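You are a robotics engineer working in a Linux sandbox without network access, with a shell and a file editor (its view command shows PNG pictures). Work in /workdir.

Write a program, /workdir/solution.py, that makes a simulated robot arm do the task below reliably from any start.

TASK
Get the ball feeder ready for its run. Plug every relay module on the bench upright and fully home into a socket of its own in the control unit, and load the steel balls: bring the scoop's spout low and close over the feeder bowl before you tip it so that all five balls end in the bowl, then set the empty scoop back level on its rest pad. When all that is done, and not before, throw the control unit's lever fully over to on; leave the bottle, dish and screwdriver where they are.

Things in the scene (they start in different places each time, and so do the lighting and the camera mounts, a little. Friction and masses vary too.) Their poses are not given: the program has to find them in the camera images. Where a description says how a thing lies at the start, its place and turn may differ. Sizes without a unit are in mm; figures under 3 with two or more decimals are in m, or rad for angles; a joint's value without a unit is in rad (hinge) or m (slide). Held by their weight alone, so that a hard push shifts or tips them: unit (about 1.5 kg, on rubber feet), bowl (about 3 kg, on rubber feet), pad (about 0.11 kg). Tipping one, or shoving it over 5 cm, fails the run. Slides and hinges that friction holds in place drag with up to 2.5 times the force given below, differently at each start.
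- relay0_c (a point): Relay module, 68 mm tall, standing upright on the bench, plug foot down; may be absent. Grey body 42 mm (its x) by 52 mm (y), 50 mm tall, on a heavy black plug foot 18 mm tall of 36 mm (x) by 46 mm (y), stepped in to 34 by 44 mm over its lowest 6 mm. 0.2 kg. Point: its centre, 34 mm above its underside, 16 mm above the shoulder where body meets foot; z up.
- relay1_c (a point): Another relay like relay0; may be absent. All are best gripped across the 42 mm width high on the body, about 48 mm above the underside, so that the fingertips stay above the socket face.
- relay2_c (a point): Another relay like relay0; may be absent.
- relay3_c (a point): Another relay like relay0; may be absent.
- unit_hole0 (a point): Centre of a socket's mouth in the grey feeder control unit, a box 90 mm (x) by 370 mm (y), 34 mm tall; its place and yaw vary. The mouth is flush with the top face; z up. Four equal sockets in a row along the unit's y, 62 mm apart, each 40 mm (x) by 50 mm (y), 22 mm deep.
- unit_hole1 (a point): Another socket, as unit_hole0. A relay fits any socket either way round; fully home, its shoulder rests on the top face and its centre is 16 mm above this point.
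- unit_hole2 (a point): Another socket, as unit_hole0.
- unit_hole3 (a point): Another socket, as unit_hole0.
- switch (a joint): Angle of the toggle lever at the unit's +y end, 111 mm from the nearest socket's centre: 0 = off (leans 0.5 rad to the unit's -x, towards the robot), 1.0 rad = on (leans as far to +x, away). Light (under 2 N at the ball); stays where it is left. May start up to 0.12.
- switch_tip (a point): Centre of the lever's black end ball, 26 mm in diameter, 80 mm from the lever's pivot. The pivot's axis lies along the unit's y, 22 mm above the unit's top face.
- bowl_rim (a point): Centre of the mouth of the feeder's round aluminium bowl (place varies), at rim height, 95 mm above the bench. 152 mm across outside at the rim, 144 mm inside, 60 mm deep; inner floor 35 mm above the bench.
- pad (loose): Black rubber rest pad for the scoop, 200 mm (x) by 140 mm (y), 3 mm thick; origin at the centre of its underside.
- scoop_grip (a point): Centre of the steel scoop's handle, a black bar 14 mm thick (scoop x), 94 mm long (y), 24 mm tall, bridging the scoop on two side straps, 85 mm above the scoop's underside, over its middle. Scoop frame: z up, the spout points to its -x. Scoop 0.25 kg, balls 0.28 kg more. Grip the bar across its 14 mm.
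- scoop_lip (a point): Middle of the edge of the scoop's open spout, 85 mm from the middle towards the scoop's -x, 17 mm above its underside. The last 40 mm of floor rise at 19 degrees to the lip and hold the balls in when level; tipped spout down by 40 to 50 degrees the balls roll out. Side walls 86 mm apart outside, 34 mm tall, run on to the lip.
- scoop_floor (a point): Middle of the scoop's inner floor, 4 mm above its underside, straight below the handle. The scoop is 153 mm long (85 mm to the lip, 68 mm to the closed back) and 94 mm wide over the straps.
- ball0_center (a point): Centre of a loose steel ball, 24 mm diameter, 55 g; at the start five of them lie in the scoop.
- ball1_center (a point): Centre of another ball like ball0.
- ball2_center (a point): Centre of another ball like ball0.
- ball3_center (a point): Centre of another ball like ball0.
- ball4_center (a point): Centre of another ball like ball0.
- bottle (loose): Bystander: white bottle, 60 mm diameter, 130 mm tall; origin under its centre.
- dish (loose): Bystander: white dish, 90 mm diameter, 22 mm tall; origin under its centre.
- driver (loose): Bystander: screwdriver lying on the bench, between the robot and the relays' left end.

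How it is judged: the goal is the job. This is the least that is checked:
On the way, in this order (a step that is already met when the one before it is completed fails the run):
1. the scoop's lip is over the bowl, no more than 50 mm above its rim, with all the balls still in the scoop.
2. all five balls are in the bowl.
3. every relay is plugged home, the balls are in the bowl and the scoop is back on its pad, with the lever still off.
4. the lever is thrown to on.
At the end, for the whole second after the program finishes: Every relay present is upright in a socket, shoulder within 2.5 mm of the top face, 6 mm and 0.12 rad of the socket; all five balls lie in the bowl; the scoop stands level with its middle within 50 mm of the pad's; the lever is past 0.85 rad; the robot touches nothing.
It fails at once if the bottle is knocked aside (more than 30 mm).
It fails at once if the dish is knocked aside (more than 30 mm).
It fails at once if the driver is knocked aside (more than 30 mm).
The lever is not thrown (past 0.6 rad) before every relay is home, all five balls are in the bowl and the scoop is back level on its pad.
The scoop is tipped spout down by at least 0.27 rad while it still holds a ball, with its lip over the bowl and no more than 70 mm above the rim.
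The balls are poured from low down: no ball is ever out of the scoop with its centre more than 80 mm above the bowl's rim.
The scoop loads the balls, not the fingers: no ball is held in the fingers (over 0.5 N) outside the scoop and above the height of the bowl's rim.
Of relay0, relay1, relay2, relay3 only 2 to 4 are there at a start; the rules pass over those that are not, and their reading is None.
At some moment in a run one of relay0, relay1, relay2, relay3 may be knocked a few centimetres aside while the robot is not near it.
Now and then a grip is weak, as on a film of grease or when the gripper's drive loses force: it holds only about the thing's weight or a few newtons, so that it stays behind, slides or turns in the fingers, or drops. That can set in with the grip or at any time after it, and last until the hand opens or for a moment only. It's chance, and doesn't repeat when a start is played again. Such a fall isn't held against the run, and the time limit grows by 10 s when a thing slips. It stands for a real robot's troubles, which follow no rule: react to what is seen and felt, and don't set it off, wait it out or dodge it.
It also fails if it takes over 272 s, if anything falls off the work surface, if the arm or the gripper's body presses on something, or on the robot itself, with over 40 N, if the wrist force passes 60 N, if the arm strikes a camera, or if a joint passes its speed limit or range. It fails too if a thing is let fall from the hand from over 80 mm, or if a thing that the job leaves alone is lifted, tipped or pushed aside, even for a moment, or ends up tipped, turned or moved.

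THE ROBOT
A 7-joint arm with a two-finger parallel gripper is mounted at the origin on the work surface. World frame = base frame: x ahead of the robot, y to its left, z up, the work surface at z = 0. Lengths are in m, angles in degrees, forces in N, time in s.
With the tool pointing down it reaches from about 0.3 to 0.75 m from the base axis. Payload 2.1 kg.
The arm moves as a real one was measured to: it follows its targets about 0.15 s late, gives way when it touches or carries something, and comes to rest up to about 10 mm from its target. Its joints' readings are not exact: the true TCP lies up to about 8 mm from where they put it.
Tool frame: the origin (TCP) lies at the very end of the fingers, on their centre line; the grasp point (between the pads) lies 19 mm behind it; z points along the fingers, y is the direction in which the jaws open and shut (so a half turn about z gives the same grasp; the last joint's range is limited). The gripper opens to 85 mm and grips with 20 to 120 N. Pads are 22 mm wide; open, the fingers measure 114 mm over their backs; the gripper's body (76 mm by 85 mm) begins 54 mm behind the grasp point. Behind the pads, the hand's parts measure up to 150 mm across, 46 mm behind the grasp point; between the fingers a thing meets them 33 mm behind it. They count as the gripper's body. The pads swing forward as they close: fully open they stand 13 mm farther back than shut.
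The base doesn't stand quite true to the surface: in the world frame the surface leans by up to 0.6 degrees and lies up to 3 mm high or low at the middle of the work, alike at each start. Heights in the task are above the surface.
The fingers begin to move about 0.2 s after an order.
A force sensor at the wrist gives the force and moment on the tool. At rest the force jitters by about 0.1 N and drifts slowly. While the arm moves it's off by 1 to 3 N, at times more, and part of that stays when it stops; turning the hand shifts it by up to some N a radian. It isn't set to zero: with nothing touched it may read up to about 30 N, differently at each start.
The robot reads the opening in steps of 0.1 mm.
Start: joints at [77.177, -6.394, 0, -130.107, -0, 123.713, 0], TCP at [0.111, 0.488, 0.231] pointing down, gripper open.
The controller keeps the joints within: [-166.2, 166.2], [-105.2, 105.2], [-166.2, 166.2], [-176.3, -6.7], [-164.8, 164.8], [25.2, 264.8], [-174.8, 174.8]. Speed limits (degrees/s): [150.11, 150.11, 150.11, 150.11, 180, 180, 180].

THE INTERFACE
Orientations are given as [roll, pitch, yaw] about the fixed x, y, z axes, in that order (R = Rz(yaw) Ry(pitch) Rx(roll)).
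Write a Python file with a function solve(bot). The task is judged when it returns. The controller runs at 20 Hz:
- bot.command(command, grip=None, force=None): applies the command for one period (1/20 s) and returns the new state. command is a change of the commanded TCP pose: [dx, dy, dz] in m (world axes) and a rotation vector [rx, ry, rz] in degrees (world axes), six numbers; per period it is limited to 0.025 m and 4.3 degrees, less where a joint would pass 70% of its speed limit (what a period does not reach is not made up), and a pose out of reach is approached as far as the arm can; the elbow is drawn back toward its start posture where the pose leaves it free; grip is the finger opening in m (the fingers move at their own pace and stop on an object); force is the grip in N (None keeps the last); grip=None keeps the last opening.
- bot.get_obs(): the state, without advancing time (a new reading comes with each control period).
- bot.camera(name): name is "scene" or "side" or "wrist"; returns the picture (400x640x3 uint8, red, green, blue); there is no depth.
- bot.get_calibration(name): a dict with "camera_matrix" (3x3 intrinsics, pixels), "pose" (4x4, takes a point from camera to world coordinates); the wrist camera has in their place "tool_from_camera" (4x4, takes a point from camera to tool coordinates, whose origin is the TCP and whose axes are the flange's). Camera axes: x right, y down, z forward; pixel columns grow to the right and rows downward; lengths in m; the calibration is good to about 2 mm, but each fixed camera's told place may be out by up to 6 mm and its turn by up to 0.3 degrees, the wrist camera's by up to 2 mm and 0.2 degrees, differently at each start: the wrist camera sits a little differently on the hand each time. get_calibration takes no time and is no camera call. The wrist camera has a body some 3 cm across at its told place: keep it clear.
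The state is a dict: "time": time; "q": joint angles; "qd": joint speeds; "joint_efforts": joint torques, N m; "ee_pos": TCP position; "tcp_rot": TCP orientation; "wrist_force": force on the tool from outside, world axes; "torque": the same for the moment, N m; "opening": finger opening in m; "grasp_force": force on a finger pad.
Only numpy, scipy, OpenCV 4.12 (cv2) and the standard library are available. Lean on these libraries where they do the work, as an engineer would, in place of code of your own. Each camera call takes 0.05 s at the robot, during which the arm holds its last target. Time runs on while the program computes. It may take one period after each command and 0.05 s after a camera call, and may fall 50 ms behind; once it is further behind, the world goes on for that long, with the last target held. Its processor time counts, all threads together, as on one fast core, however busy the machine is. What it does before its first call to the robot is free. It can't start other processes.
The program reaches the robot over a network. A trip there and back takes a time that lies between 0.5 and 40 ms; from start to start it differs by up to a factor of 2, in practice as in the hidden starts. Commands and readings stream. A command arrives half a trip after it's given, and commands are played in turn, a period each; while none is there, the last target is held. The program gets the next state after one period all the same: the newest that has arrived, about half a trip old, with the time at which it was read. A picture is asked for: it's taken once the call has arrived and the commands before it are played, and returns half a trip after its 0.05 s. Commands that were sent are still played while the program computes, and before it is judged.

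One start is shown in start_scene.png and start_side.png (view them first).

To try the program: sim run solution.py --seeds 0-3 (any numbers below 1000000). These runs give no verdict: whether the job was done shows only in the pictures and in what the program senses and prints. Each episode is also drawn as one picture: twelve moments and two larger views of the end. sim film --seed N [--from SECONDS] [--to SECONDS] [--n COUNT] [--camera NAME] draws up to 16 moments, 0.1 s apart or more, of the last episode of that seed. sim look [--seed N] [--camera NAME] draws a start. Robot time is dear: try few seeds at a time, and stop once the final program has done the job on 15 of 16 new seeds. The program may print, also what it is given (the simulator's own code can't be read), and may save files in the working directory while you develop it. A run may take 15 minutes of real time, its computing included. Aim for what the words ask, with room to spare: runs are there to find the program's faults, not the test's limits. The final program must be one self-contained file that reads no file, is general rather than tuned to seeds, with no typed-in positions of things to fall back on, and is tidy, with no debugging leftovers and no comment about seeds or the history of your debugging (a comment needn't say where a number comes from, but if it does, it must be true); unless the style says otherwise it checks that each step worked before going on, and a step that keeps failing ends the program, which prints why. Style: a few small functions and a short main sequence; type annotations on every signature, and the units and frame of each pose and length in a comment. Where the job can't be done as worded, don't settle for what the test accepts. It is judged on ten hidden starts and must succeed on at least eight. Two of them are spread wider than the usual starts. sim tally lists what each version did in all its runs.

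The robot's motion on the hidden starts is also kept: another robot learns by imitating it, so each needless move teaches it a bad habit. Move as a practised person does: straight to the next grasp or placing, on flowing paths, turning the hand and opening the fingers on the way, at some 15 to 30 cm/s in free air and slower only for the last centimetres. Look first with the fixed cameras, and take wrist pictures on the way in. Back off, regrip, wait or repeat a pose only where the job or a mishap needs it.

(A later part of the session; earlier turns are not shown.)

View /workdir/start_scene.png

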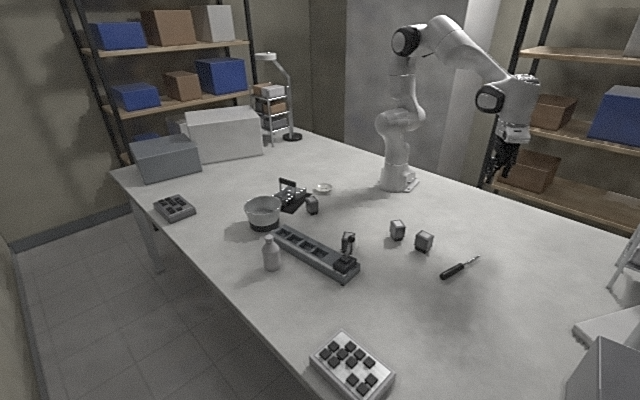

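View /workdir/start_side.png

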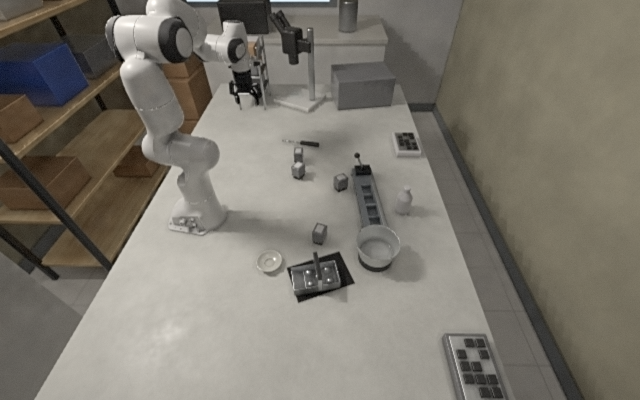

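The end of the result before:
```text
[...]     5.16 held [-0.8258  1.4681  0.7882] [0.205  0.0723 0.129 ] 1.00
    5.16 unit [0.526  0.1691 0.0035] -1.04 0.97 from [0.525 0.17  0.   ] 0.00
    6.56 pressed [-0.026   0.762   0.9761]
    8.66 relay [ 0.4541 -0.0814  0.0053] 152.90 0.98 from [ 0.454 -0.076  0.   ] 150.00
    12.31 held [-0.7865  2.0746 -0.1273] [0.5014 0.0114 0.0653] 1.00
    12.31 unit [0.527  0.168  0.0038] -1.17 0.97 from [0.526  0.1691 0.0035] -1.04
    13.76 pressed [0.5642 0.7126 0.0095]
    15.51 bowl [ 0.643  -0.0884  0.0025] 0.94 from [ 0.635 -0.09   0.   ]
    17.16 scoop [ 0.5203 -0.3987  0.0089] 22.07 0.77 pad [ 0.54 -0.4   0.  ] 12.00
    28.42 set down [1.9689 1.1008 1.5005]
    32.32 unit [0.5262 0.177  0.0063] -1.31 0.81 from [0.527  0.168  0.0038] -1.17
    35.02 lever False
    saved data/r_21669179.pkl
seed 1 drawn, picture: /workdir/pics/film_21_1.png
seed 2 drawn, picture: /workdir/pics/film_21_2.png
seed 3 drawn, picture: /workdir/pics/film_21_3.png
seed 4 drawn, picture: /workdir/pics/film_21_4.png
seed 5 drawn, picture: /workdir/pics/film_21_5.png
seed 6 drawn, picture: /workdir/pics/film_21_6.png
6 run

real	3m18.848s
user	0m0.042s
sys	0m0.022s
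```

```bash
cd /workdir; python3 trace.py 21621876 17 24.5 2; python3 - <<'E'
from show import *
a,b,c=load('21621876'),load('21568734'),load('21649651')
for n,L in (('2',a),):
    F=np.array([s['wrist_force'] for s in L['steps']]); F-=F[0]; k=np.linalg.norm(F,axis=1)
    print([(round(s['time'],2),round(x)) for s,x in zip(L['steps'],k) if x>12])
sheet([tile(a,4),tile(a,6),tile(a,7),tile(b,9),tile(b,10),tile(c,9)])
E
```

View /workdir/v.png

```text
17.00 [517.4 -94.6 125.9] err [-0.6  5.5 13.0] [-0.1  0.0  0.4] trim [ 0.7 -0.4  2.2] F [ 0.6 -2.0 -0.3] 64.0 0
17.10 [518.1 -95.5 120.4] err [ 0.1  6.9 21.8] [0.0 0.1 0.8] trim [ 0.7 -0.4  2.5] F [ 0.4  0.7 -0.4] 64.0 0
17.20 [518.9 -96.5 117.2] err [ 0.9  8.2 32.9] [-0.1  0.1  1.2] trim [ 0.7 -0.7  2.6] F [-0.2  0.6  0.4] 64.0 0
17.30 [ 518.8 -100.5  111.0] err [ 0.8  4.2 26.7] [-0.2  0.1  0.8] trim [ 0.6 -0.9  2.6] F [0.2 0.0 1.6] 64.0 0
17.40 [ 517.6 -104.2   99.1] err [-0.4  0.5 14.8] [-0.1 -0.0  0.4] trim [ 0.6 -0.9  2.4] F [-0.2 -0.3  0.0] 64.0 0
17.50 [ 517.3 -105.5   88.5] err [-0.7 -0.9  8.9] [-0.0  0.1  0.2] trim [ 0.6 -0.7  2.2] F [ 0.2 -0.7 -1.3] 64.0 0
17.60 [ 517.6 -104.9   83.6] err [-0.4 -0.2 13.1] [0.0 0.2 0.3] trim [ 0.7 -0.6  2.1] F [ 0.4 -0.2 -0.2] 64.0 0
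17.70 [ 518.1 -104.4   82.0] err [ 0.1  0.3 20.7] [-0.0  0.2  0.4] trim [ 0.7 -0.6  2.2] F [ 0.1 -0.1  0.3] 64.0 0
17.80 [ 518.8 -104.7   78.1] err [ 0.8 -0.1 26.1] [-0.1  0.1  0.3] trim [ 0.7 -0.7  2.2] F [-0.1 -0.4  1.0] 64.0 0
17.90 [ 518.6 -105.0   70.2] err [ 0.6 -0.4 27.4] [-0.1  0.0  0.1] trim [ 0.6 -0.6  2.1] F [-0.4 -0.7  0.5] 64.0 0
18.00 [ 518.3 -105.1   60.4] err [ 0.3 -0.4 22.1] [-0.0  0.0  0.0] trim [ 0.6 -0.6  1.9] F [-0.2 -0.4  0.3] 64.0 0
18.10 [ 518.3 -104.9   50.5] err [ 0.3 -0.3 12.2] [-0.0  0.1  0.0] trim [ 0.6 -0.6  1.8] F [-2.2  0.5  8.3] 64.0 5
18.20 [ 518.9 -105.0   50.2] err [ 0.9 -0.4 11.9] [-0.3 -0.0  0.0] trim [ 0.5 -0.6  1.7] F [-5.7  1.2 10.9] 64.0 6
18.30 [ 518.9 -105.0   50.1] err [ 0.9 -0.3 11.8] [-0.3 -0.0 -0.0] trim [ 0.4 -0.5  0.8] F [-5.5  1.3 12.5] 64.0 7
18.40 [ 518.8 -105.0   49.9] err [ 0.8 -0.3 11.6] [-0.3 -0.1 -0.0] trim [ 0.3 -0.5 -0.3] F [-5.1  0.9 13.8] 64.0 7
18.50 [ 518.9 -104.9   49.7] err [ 0.9 -0.3 11.4] [-0.4 -0.1 -0.0] trim [ 0.3 -0.5 -1.5] F [-6.6  1.4 16.9] 64.0 9
18.60 [ 519.0 -104.9   49.6] err [ 1.0 -0.2 11.3] [-0.4 -0.1 -0.0] trim [ 0.2 -0.4 -2.6] F [-7.6  1.4 18.7] 64.0 10
18.70 [ 519.0 -104.8   49.5] err [ 1.0 -0.2 11.2] [-0.4 -0.2 -0.1] trim [ 0.1 -0.4 -3.7] F [-8.0  1.2 20.2] 64.0 11
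18.80 [ 519.0 -104.7   49.5] err [ 1.0 -0.1 11.2] [-0.4 -0.2 -0.1] trim [-0.0 -0.4 -4.9] F [-8.4  1.4 21.3] 64.0 11
18.90 [ 519.0 -104.7   49.4] err [ 1.0 -0.0 11.2] [-0.4 -0.3 -0.1] trim [-0.1 -0.4 -6.0] F [-8.9  1.4 22.2] 64.0 12
19.00 [ 519.0 -104.6   49.4] err [ 1.0  0.0 11.1] [-0.4 -0.3 -0.1] trim [-0.2 -0.4 -7.1] F [-9.4  1.4 23.1] 64.0 12
19.10 [ 519.0 -104.6   49.3] err [ 1.0  0.1 11.1] [-0.4 -0.4 -0.1] trim [-0.3 -0.4 -8.2] F [-9.7  1.4 24.1] 64.0 13
19.20 [ 519.0 -104.7   49.2] err [ 0.9 -0.0 11.0] [-0.4 -0.3 -0.0] trim [-0.4 -0.4 -9.3] F [-10.3   1.5  25.3] 64.0 13
19.30 [ 518.9 -104.8   49.2] err [ 0.9 -0.2 10.9] [-0.4 -0.3  0.1] trim [ -0.5  -0.4 -10.4] F [-10.7   1.6  26.6] 64.0 14
19.40 [ 518.9 -104.8   49.1] err [ 0.9 -0.2 10.8] [-0.4 -0.3  0.1] trim [ -0.6  -0.4 -11.5] F [-11.1   1.6  27.6] 64.0 15
19.50 [ 518.9 -104.8   49.1] err [ 0.9 -0.1 10.8] [-0.4 -0.3  0.0] trim [ -0.7  -0.4 -12.6] F [-11.4   1.7  28.6] 64.0 15
19.60 [ 518.9 -104.8   49.1] err [ 0.9 -0.2 10.8] [-0.4 -0.3  0.0] trim [ -0.8  -0.4 -13.7] F [-12.0   1.8  29.7] 64.0 16
19.70 [ 521.4 -105.5   49.8] err [ 3.4 -0.9 11.6] [-0.9 -0.3  0.0] trim [ -0.9  -0.3 -14.7] F [-1.8 -0.8 23.7] 58.3 10
19.80 [ 528.9 -107.5   51.4] err [10.9 -2.9 13.1] [-2.3 -0.3  0.1] trim [ -1.1  -0.3 -15.0] F [ 2.6 -2.1 27.0] 43.5 11
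19.90 [ 531.0 -108.0   52.1] err [13.0 -3.4  1.7] [-2.5 -0.3  0.1] trim [ -1.7  -0.1 -15.0] F [-4.0 -0.5 29.8] 40.7 72
20.00 [ 530.7 -107.9   52.0] err [ 12.7  -3.3 -22.5] [-2.4 -0.3  0.1] trim [ -3.0   0.2 -15.0] F [ 0.3 -1.8 28.1] 40.7 70
20.10 [ 528.7 -107.4   52.2] err [ 10.7  -2.7 -46.5] [-2.0 -0.2  0.1] trim [ -4.1   0.5 -15.0] F [ 3.4 -1.3 14.2] 40.7 64
20.20 [ 520.5 -104.7   53.4] err [  2.5  -0.0 -69.4] [-0.2  0.1  0.1] trim [ -4.6   0.6 -15.0] F [ 0.9  0.7 -2.1] 40.7 61
20.30 [ 511.9 -102.5   59.4] err [ -6.2   2.1 -87.6] [1.5 0.4 0.1] trim [ -4.6   0.6 -14.7] F [-0.5 -0.2 -4.9] 40.7 61
20.40 [ 511.8 -102.0   77.9] err [ -0.9 -23.0 -69.1] [ 1.6  0.4 -0.9] trim [ -4.4   0.5 -14.1] F [ 0.7 -0.1 -4.4] 40.7 61
20.50 [ 513.8 -100.2  104.5] err [  6.4 -46.9 -42.5] [ 1.2  0.2 -2.0] trim [ -4.2   0.5 -13.3] F [ 0.6 -0.9 -1.8] 40.7 61
20.60 [511.9 -89.7 126.3] err [  9.9 -62.0 -20.7] [ 1.0 -0.0 -2.7] trim [ -4.1   0.4 -12.4] F [ 1.1 -1.3 -0.2] 40.7 61
20.70 [507.1 -69.5 135.1] err [ 10.4 -67.5 -11.9] [ 0.8 -0.1 -3.0] trim [ -4.0   0.3 -12.0] F [ 1.4  0.5 -1.2] 40.7 61
20.80 [499.9 -45.1 134.9] err [  8.6 -68.7 -12.1] [ 1.0  0.1 -3.0] trim [ -3.9   0.2 -11.7] F [-0.4  0.6 -2.1] 40.7 61
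20.90 [494.4 -20.6 133.0] err [  8.4 -69.9 -14.0] [ 1.2  0.2 -3.0] trim [ -3.7   0.2 -11.4] F [-0.9 -1.3 -2.5] 40.7 61
21.00 [490.0   4.2 132.2] err [  9.3 -70.7 -14.8] [ 1.2  0.2 -2.9] trim [ -3.5   0.1 -11.0] F [ 0.4 -0.3 -2.2] 40.7 61
21.10 [485.4  29.6 132.5] err [ 10.0 -70.9 -14.5] [ 1.2  0.2 -2.9] trim [ -3.4   0.1 -10.6] F [ 0.2  0.3 -2.3] 40.7 61
21.20 [480.1  55.3 133.4] err [ 10.0 -70.9 -13.6] [ 1.2  0.3 -2.8] trim [ -3.3   0.2 -10.3] F [-0.9  0.5 -2.3] 40.7 61
21.30 [474.6  80.7 134.3] err [  9.8 -71.2 -12.7] [ 1.1  0.3 -2.8] trim [ -3.2   0.2 -10.0] F [-0.3  1.3 -2.6] 40.7 61
21.40 [469.1 105.8 134.7] err [  4.3 -46.1   3.5] [ 1.1  0.4 -1.7] trim [-3.1  0.2 -9.7] F [-0.1  0.0 -2.9] 40.7 61
21.50 [463.7 128.8 134.3] err [ -1.0 -23.1  18.7] [ 1.0  0.4 -0.7] trim [-2.9  0.2 -9.3] F [ 0.4  1.5 -1.9] 40.7 61
21.60 [461.3 144.1 129.2] err [-3.4 -7.8 29.4] [ 0.8  0.2 -0.1] trim [-2.7  0.3 -8.8] F [-1.0  1.8 -1.1] 40.7 61
21.70 [460.9 148.6 116.9] err [-3.9 -3.2 24.9] [0.7 0.1 0.1] trim [-2.5  0.5 -8.3] F [-0.7  0.1 -1.0] 40.7 61
21.80 [461.3 149.5 101.5] err [-3.5 -2.4  9.5] [0.8 0.1 0.0] trim [-2.3  0.6 -7.8] F [ 0.0 -0.9 -3.3] 40.7 61
21.95 [461.6 152.5  84.3] err [-4.0  3.7 -9.9] [ 1.0  0.0 -0.7] trim [-2.1  0.7 -7.0] F [-6.5 -5.8 36.4] 40.7 68
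22.05 [463.5 152.9  85.3] err [-2.1  4.1 -8.9] [ 0.7 -0.1 -0.7] trim [-1.9  0.6 -5.9] F [ 0.3 -0.0 -2.1] 40.7 61
22.15 [464.0 152.3  85.8] err [-1.7  3.5 -8.4] [ 0.7 -0.1 -0.6] trim [-1.8  0.5 -5.2] F [-0.1  0.1 -1.9] 40.7 61
22.25 [464.6 150.8  86.6] err [-1.0  1.9 -7.6] [ 0.6 -0.1 -0.3] trim [-1.7  0.4 -4.5] F [-0.1 -0.4 -2.3] 40.7 61
22.35 [464.7 149.6  86.8] err [-0.9  0.8 -7.3] [ 0.6 -0.0 -0.1] trim [-1.6  0.3 -3.8] F [ 0.0 -0.2 -2.4] 40.7 61
22.45 [464.7 149.6  87.0] err [-1.0  0.8 -7.2] [ 0.5 -0.0 -0.1] trim [-1.5  0.2 -3.0] F [-0.2 -0.0 -2.5] 40.7 61
22.55 [465.0 149.8  87.5] err [-0.7  0.9 -6.7] [ 0.5  0.0 -0.1] trim [-1.4  0.1 -2.3] F [ 0.0 -0.0 -2.6] 40.7 61
22.65 [465.4 149.7  88.3] err [-0.2  0.8 -5.9] [ 0.3  0.0 -0.1] trim [-1.3  0.0 -1.7] F [-0.1 -0.2 -2.4] 40.7 61
22.75 [465.9 149.5  89.0] err [ 0.2  0.7 -5.2] [ 0.3  0.0 -0.1] trim [-1.3 -0.1 -1.1] F [-0.2 -0.1 -2.3] 40.7 61
22.85 [466.1 149.3  89.4] err [ 0.4  0.5 -4.8] [ 0.2  0.0 -0.1] trim [-1.4 -0.1 -0.6] F [-0.1 -0.0 -2.5] 40.7 61
22.95 [466.1 149.4  89.5] err [ 0.5  0.5 -4.7] [ 0.2  0.0 -0.1] trim [-1.4 -0.2 -0.1] F [ 0.0  0.1 -2.5] 40.7 61
23.05 [466.2 149.3  89.6] err [ 0.5  0.5 -4.6] [ 0.2  0.1 -0.1] trim [-1.4 -0.2  0.3] F [-0.2  0.0 -2.5] 40.7 61
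23.15 [466.3 149.3  89.9] err [ 0.6  0.5 -4.3] [ 0.1  0.1 -0.1] trim [-1.5 -0.3  0.8] F [-0.1 -0.1 -2.2] 40.7 61
23.25 [466.5 149.2  90.3] err [ 0.8  0.3 -3.9] [ 0.1  0.1 -0.1] trim [-1.6 -0.3  1.2] F [ 0.0 -0.0 -2.4] 40.7 61
23.35 [466.5 149.1  90.7] err [ 0.9  0.2 -3.5] [ 0.0  0.1 -0.1] trim [-1.6 -0.3  1.6] F [-0.0  0.0 -2.3] 40.7 61
23.45 [466.5 149.0  90.9] err [ 0.9  0.2 -3.3] [-0.0  0.1 -0.1] trim [-1.7 -0.4  1.9] F [-0.1 -0.0 -2.3] 40.7 61
23.55 [466.6 149.0  91.0] err [1.0 0.1 0.8] [-0.0  0.1 -0.1] trim [-1.8 -0.4  2.2] F [-0.1 -0.0 -2.4] 40.7 61
23.65 [466.5 148.9  90.9] err [0.8 0.0 4.7] [-0.0  0.1 -0.1] trim [-1.9 -0.4  2.6] F [ 0.2  0.1 -2.2] 40.7 61
23.75 [465.5 148.4  90.1] err [-0.2 -0.4  8.0] [ 0.1  0.2 -0.1] trim [-2.0 -0.4  2.8] F [ 0.5  0.3 -2.0] 40.7 61
23.85 [464.0 147.9  88.4] err [-1.6 -0.9 10.2] [ 0.2  0.3 -0.1] trim [-1.9 -0.3  3.0] F [ 0.1 -0.3 -1.9] 40.7 61
23.95 [463.6 147.9  85.4] err [-2.0 -0.9 11.2] [ 0.2  0.3 -0.1] trim [-1.8 -0.2  3.1] F [-1.7  0.3  3.4] 40.7 62
24.05 [464.0 148.2  84.5] err [-1.7 -0.6 14.4] [ 0.2  0.2 -0.1] trim [-1.8 -0.2  3.1] F [-1.7 -0.1  5.9] 40.7 62
24.15 [464.0 148.3  84.5] err [-1.7 -0.5 -9.2] [ 0.1  0.2 -0.0] trim [-1.6 -0.2  3.1] F [-1.9 -0.4  7.7] 40.7 63
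24.25 [464.4 148.5  85.3] err [ -1.3  -0.3 -12.9] [ 0.1  0.2 -0.0] trim [-1.4 -0.1  3.1] F [ 0.0  0.2 -2.4] 40.7 61
24.35 [464.1 148.1  87.3] err [ -1.6  -0.8 -10.9] [0.1 0.2 0.0] trim [-1.3 -0.1  3.1] F [-0.4 -0.3 -2.9] 40.7 61
24.45 [464.1 147.4  92.0] err [-1.6 -1.4 -6.2] [0.2 0.2 0.0] trim [-1.2 -0.0  3.2] F [-0.0 -0.3 -2.5] 40.7 61
[(18.15, 22), (18.2, 12), (18.25, 13), (18.3, 14), (18.35, 14), (18.4, 15), (18.45, 16), (18.5, 18), (18.55, 20), (18.6, 20), (18.65, 21), (18.7, 22), (18.75, 22), (18.8, 23), (18.85, 23), (18.9, 24), (18.95, 24), (19.0, 25), (19.05, 25), (19.1, 26), (19.15, 27), (19.2, 27), (19.25, 28), (19.3, 29), (19.35, 29), (19.4, 30), (19.45, 30), (19.5, 31), (19.55, 31), (19.6, 32), (19.65, 33), (19.7, 24), (19.75, 27), (19.8, 27), (19.85, 36), (19.9, 30), (19.95, 31), (20.0, 28), (20.05, 21), (20.1, 15), (21.95, 37), (27.1, 14)]
```

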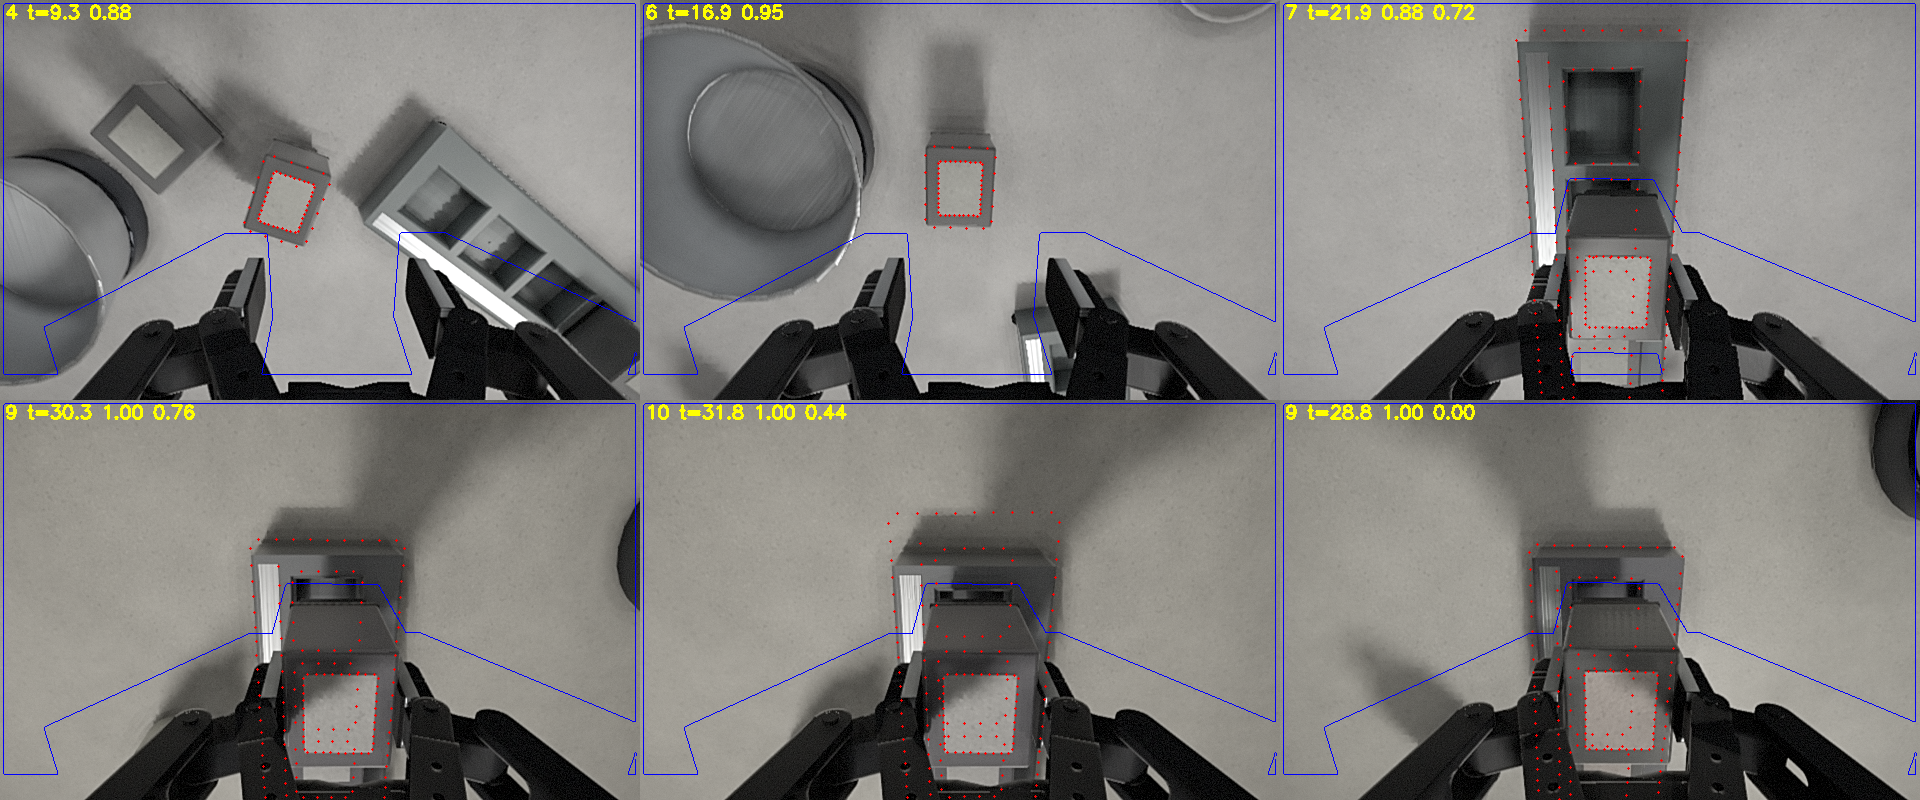

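```bash
cd /workdir; cat > t4.py <<'E'
from show import *
import re,glob
t=[]
for f in ['21451855','21571675','21621876','21591770','21669179']:
    L=load(f); n=len(L['views']); bowl=[x[3] for x in L['fits'] if len(x[1])==60][0]
    for i in (n-7,n-4):
        V=view(L['views'][i]); V.clear[:]=1; g=S.Grid.about(bowl[:2,3],.06,.001)
        sc=S.edge_scores(V,S.circle(12.5,47,0,40),g,[0],bowl[2,3]); sc[:,~g.near(bowl[:2,3],.052)]=0; out=[]
        im=cv2.cvtColor(np.clip((np.exp(V.plan(g.corner-.02,(480,480),.047+bowl[2,3],.001/3))-15)*1.3,0,255).astype('u1'),cv2.COLOR_GRAY2RGB)
        for k in range(7):
            _,xy,s=g.best(sc); sc[:,g.near(xy,.02)]=0; out.append('%.2f'%s); p=((xy-g.corner+.02)*3000).astype(int)
            cv2.putText(im,'%d'%k,(int(p[1])-5,int(p[0])+5),0,.6,(255,0,0),2)
        print(f,i,out); t.append(im)
sheet(t,4)
E
python3 t4.py
```

View /workdir/v.png

```text
21451855 11 ['0.43', '0.42', '0.31', '0.28', '0.27', '0.26', '0.24']
21451855 14 ['0.56', '0.49', '0.43', '0.41', '0.39', '0.38', '0.30']
21571675 9 ['0.48', '0.41', '0.40', '0.33', '0.27', '0.26', '0.25']
21571675 12 ['0.38', '0.37', '0.36', '0.33', '0.31', '0.24', '0.23']
21621876 12 ['0.49', '0.46', '0.43', '0.39', '0.34', '0.33', '0.33']
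21621876 15 ['0.47', '0.46', '0.45', '0.43', '0.40', '0.32', '0.29']
21591770 11 ['0.51', '0.51', '0.41', '0.37', '0.35', '0.35', '0.31']
21591770 14 ['0.48', '0.46', '0.45', '0.42', '0.36', '0.36', '0.36']
21669179 9 ['0.47', '0.46', '0.38', '0.38', '0.33', '0.27', '0.26']
21669179 12 ['0.48', '0.45', '0.40', '0.39', '0.37', '0.30', '0.26']
```

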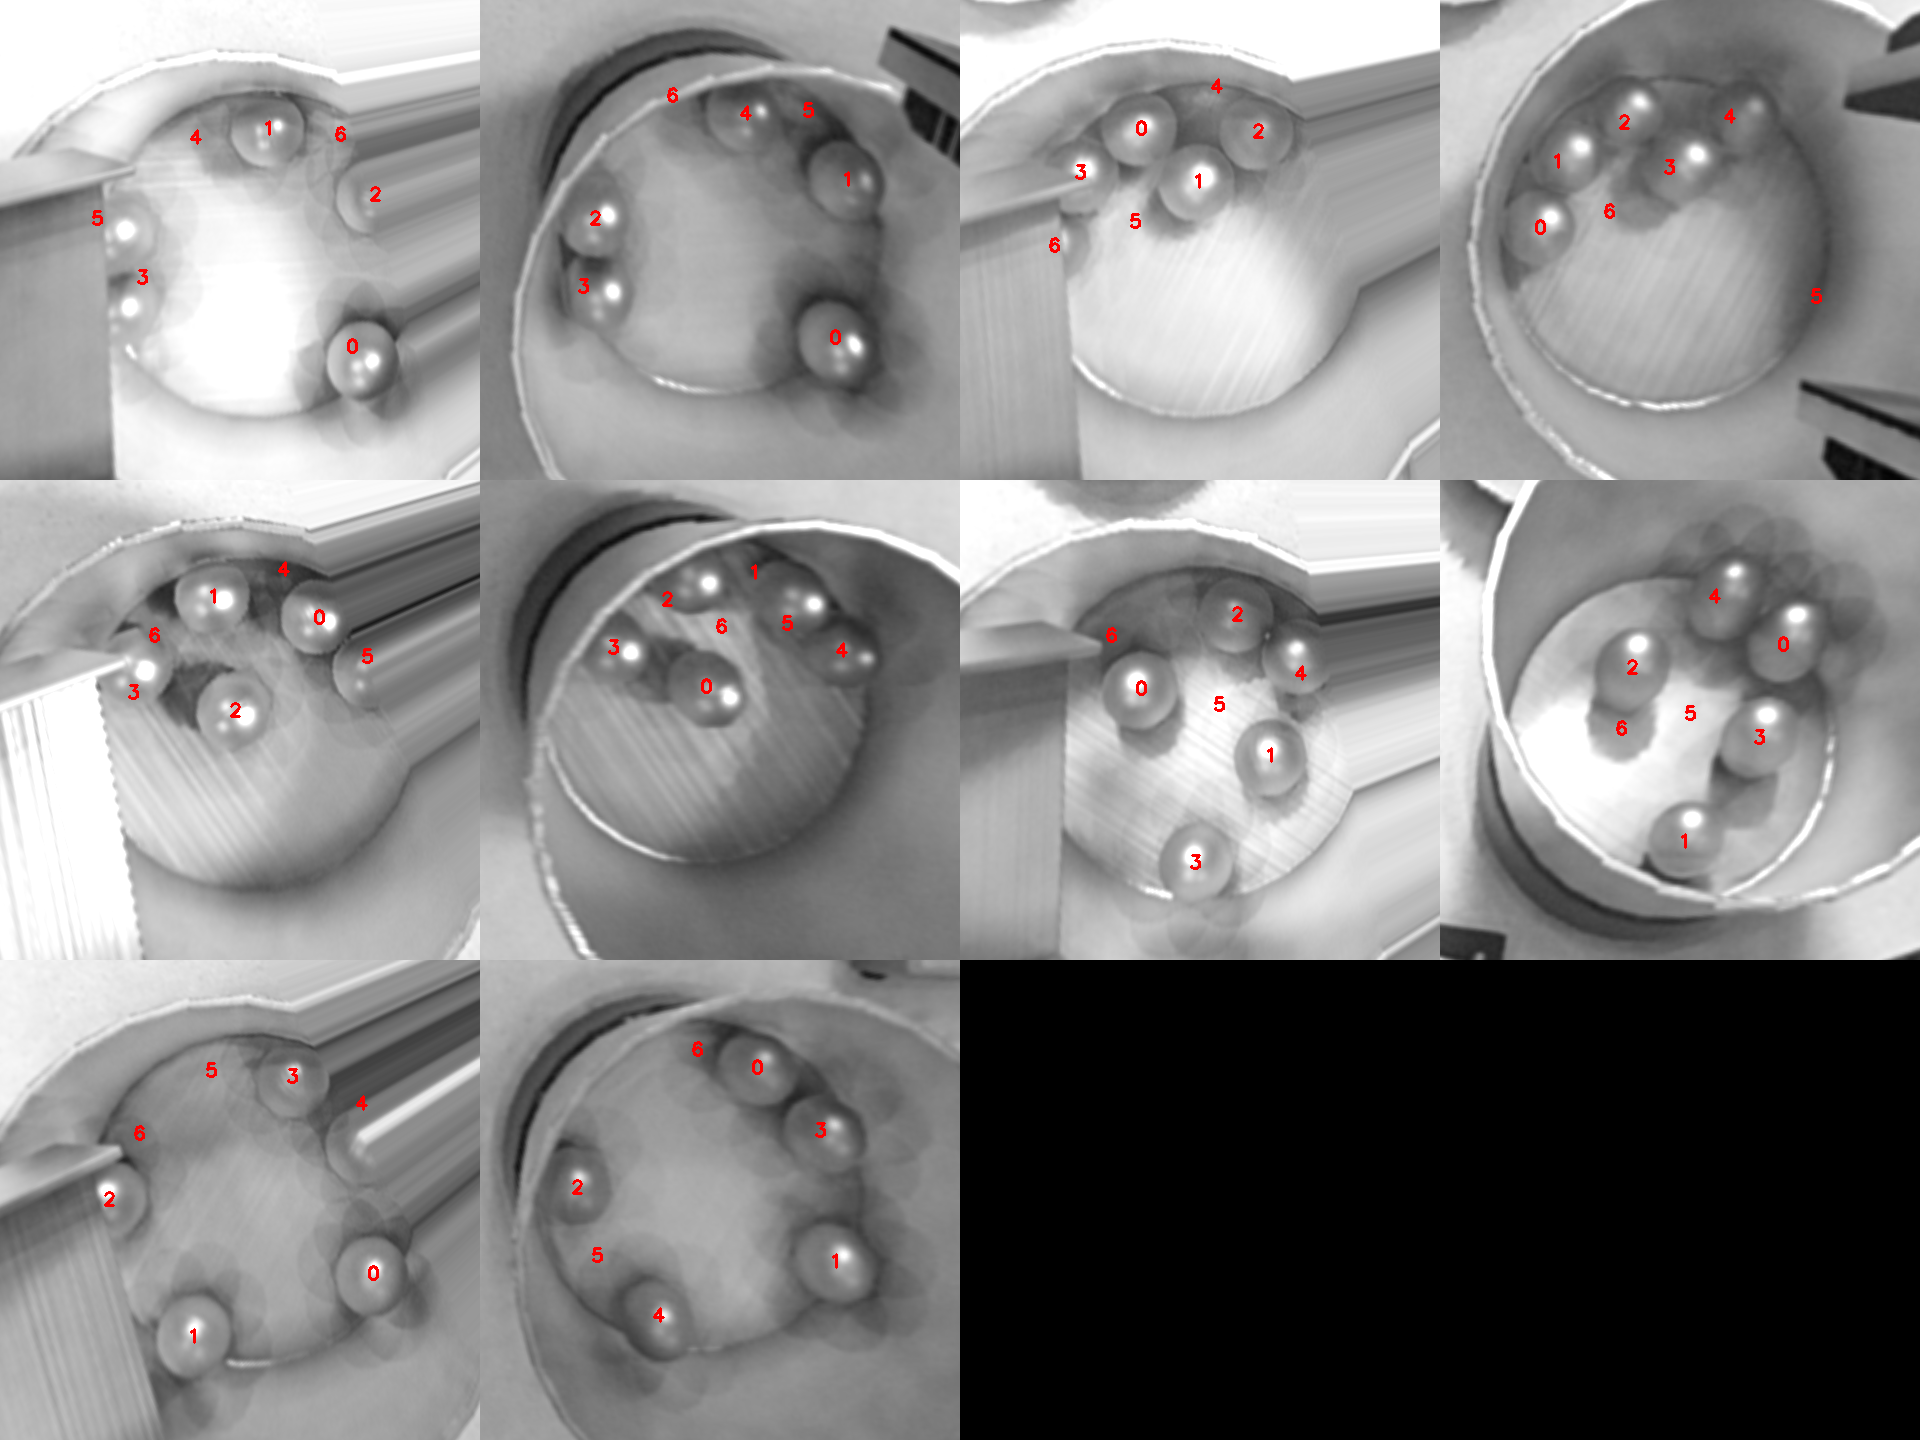

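```bash
cd /workdir; sed -i 's/S.circle(12.5,47,0,40)/np.vstack([S.circle(3,56,1,12),S.circle(5,56,1,12)])/; s/sc\[:,g.near(xy,.02)\]/sc[:,g.near(xy,.015)]/; s/.047+bowl/.056+bowl/' t4.py; python3 t4.py
```

```text
21451855 11 ['0.49', '0.47', '0.33', '0.24', '0.21', '0.21', '0.19']
21451855 14 ['0.55', '0.54', '0.54', '0.37', '0.31', '0.29', '0.24']
21571675 9 ['0.60', '0.59', '0.49', '0.35', '0.30', '0.28', '0.22']
21571675 12 ['0.61', '0.60', '0.59', '0.55', '0.41', '0.25', '0.21']
21621876 12 ['0.59', '0.58', '0.56', '0.55', '0.29', '0.29', '0.27']
21621876 15 ['0.66', '0.65', '0.65', '0.56', '0.40', '0.35', '0.26']
21591770 11 ['0.61', '0.58', '0.54', '0.54', '0.37', '0.36', '0.27']
21591770 14 ['0.64', '0.62', '0.59', '0.56', '0.55', '0.31', '0.29']
21669179 9 ['0.62', '0.50', '0.47', '0.46', '0.39', '0.19', '0.19']
21669179 12 ['0.55', '0.50', '0.49', '0.48', '0.46', '0.20', '0.19']
```

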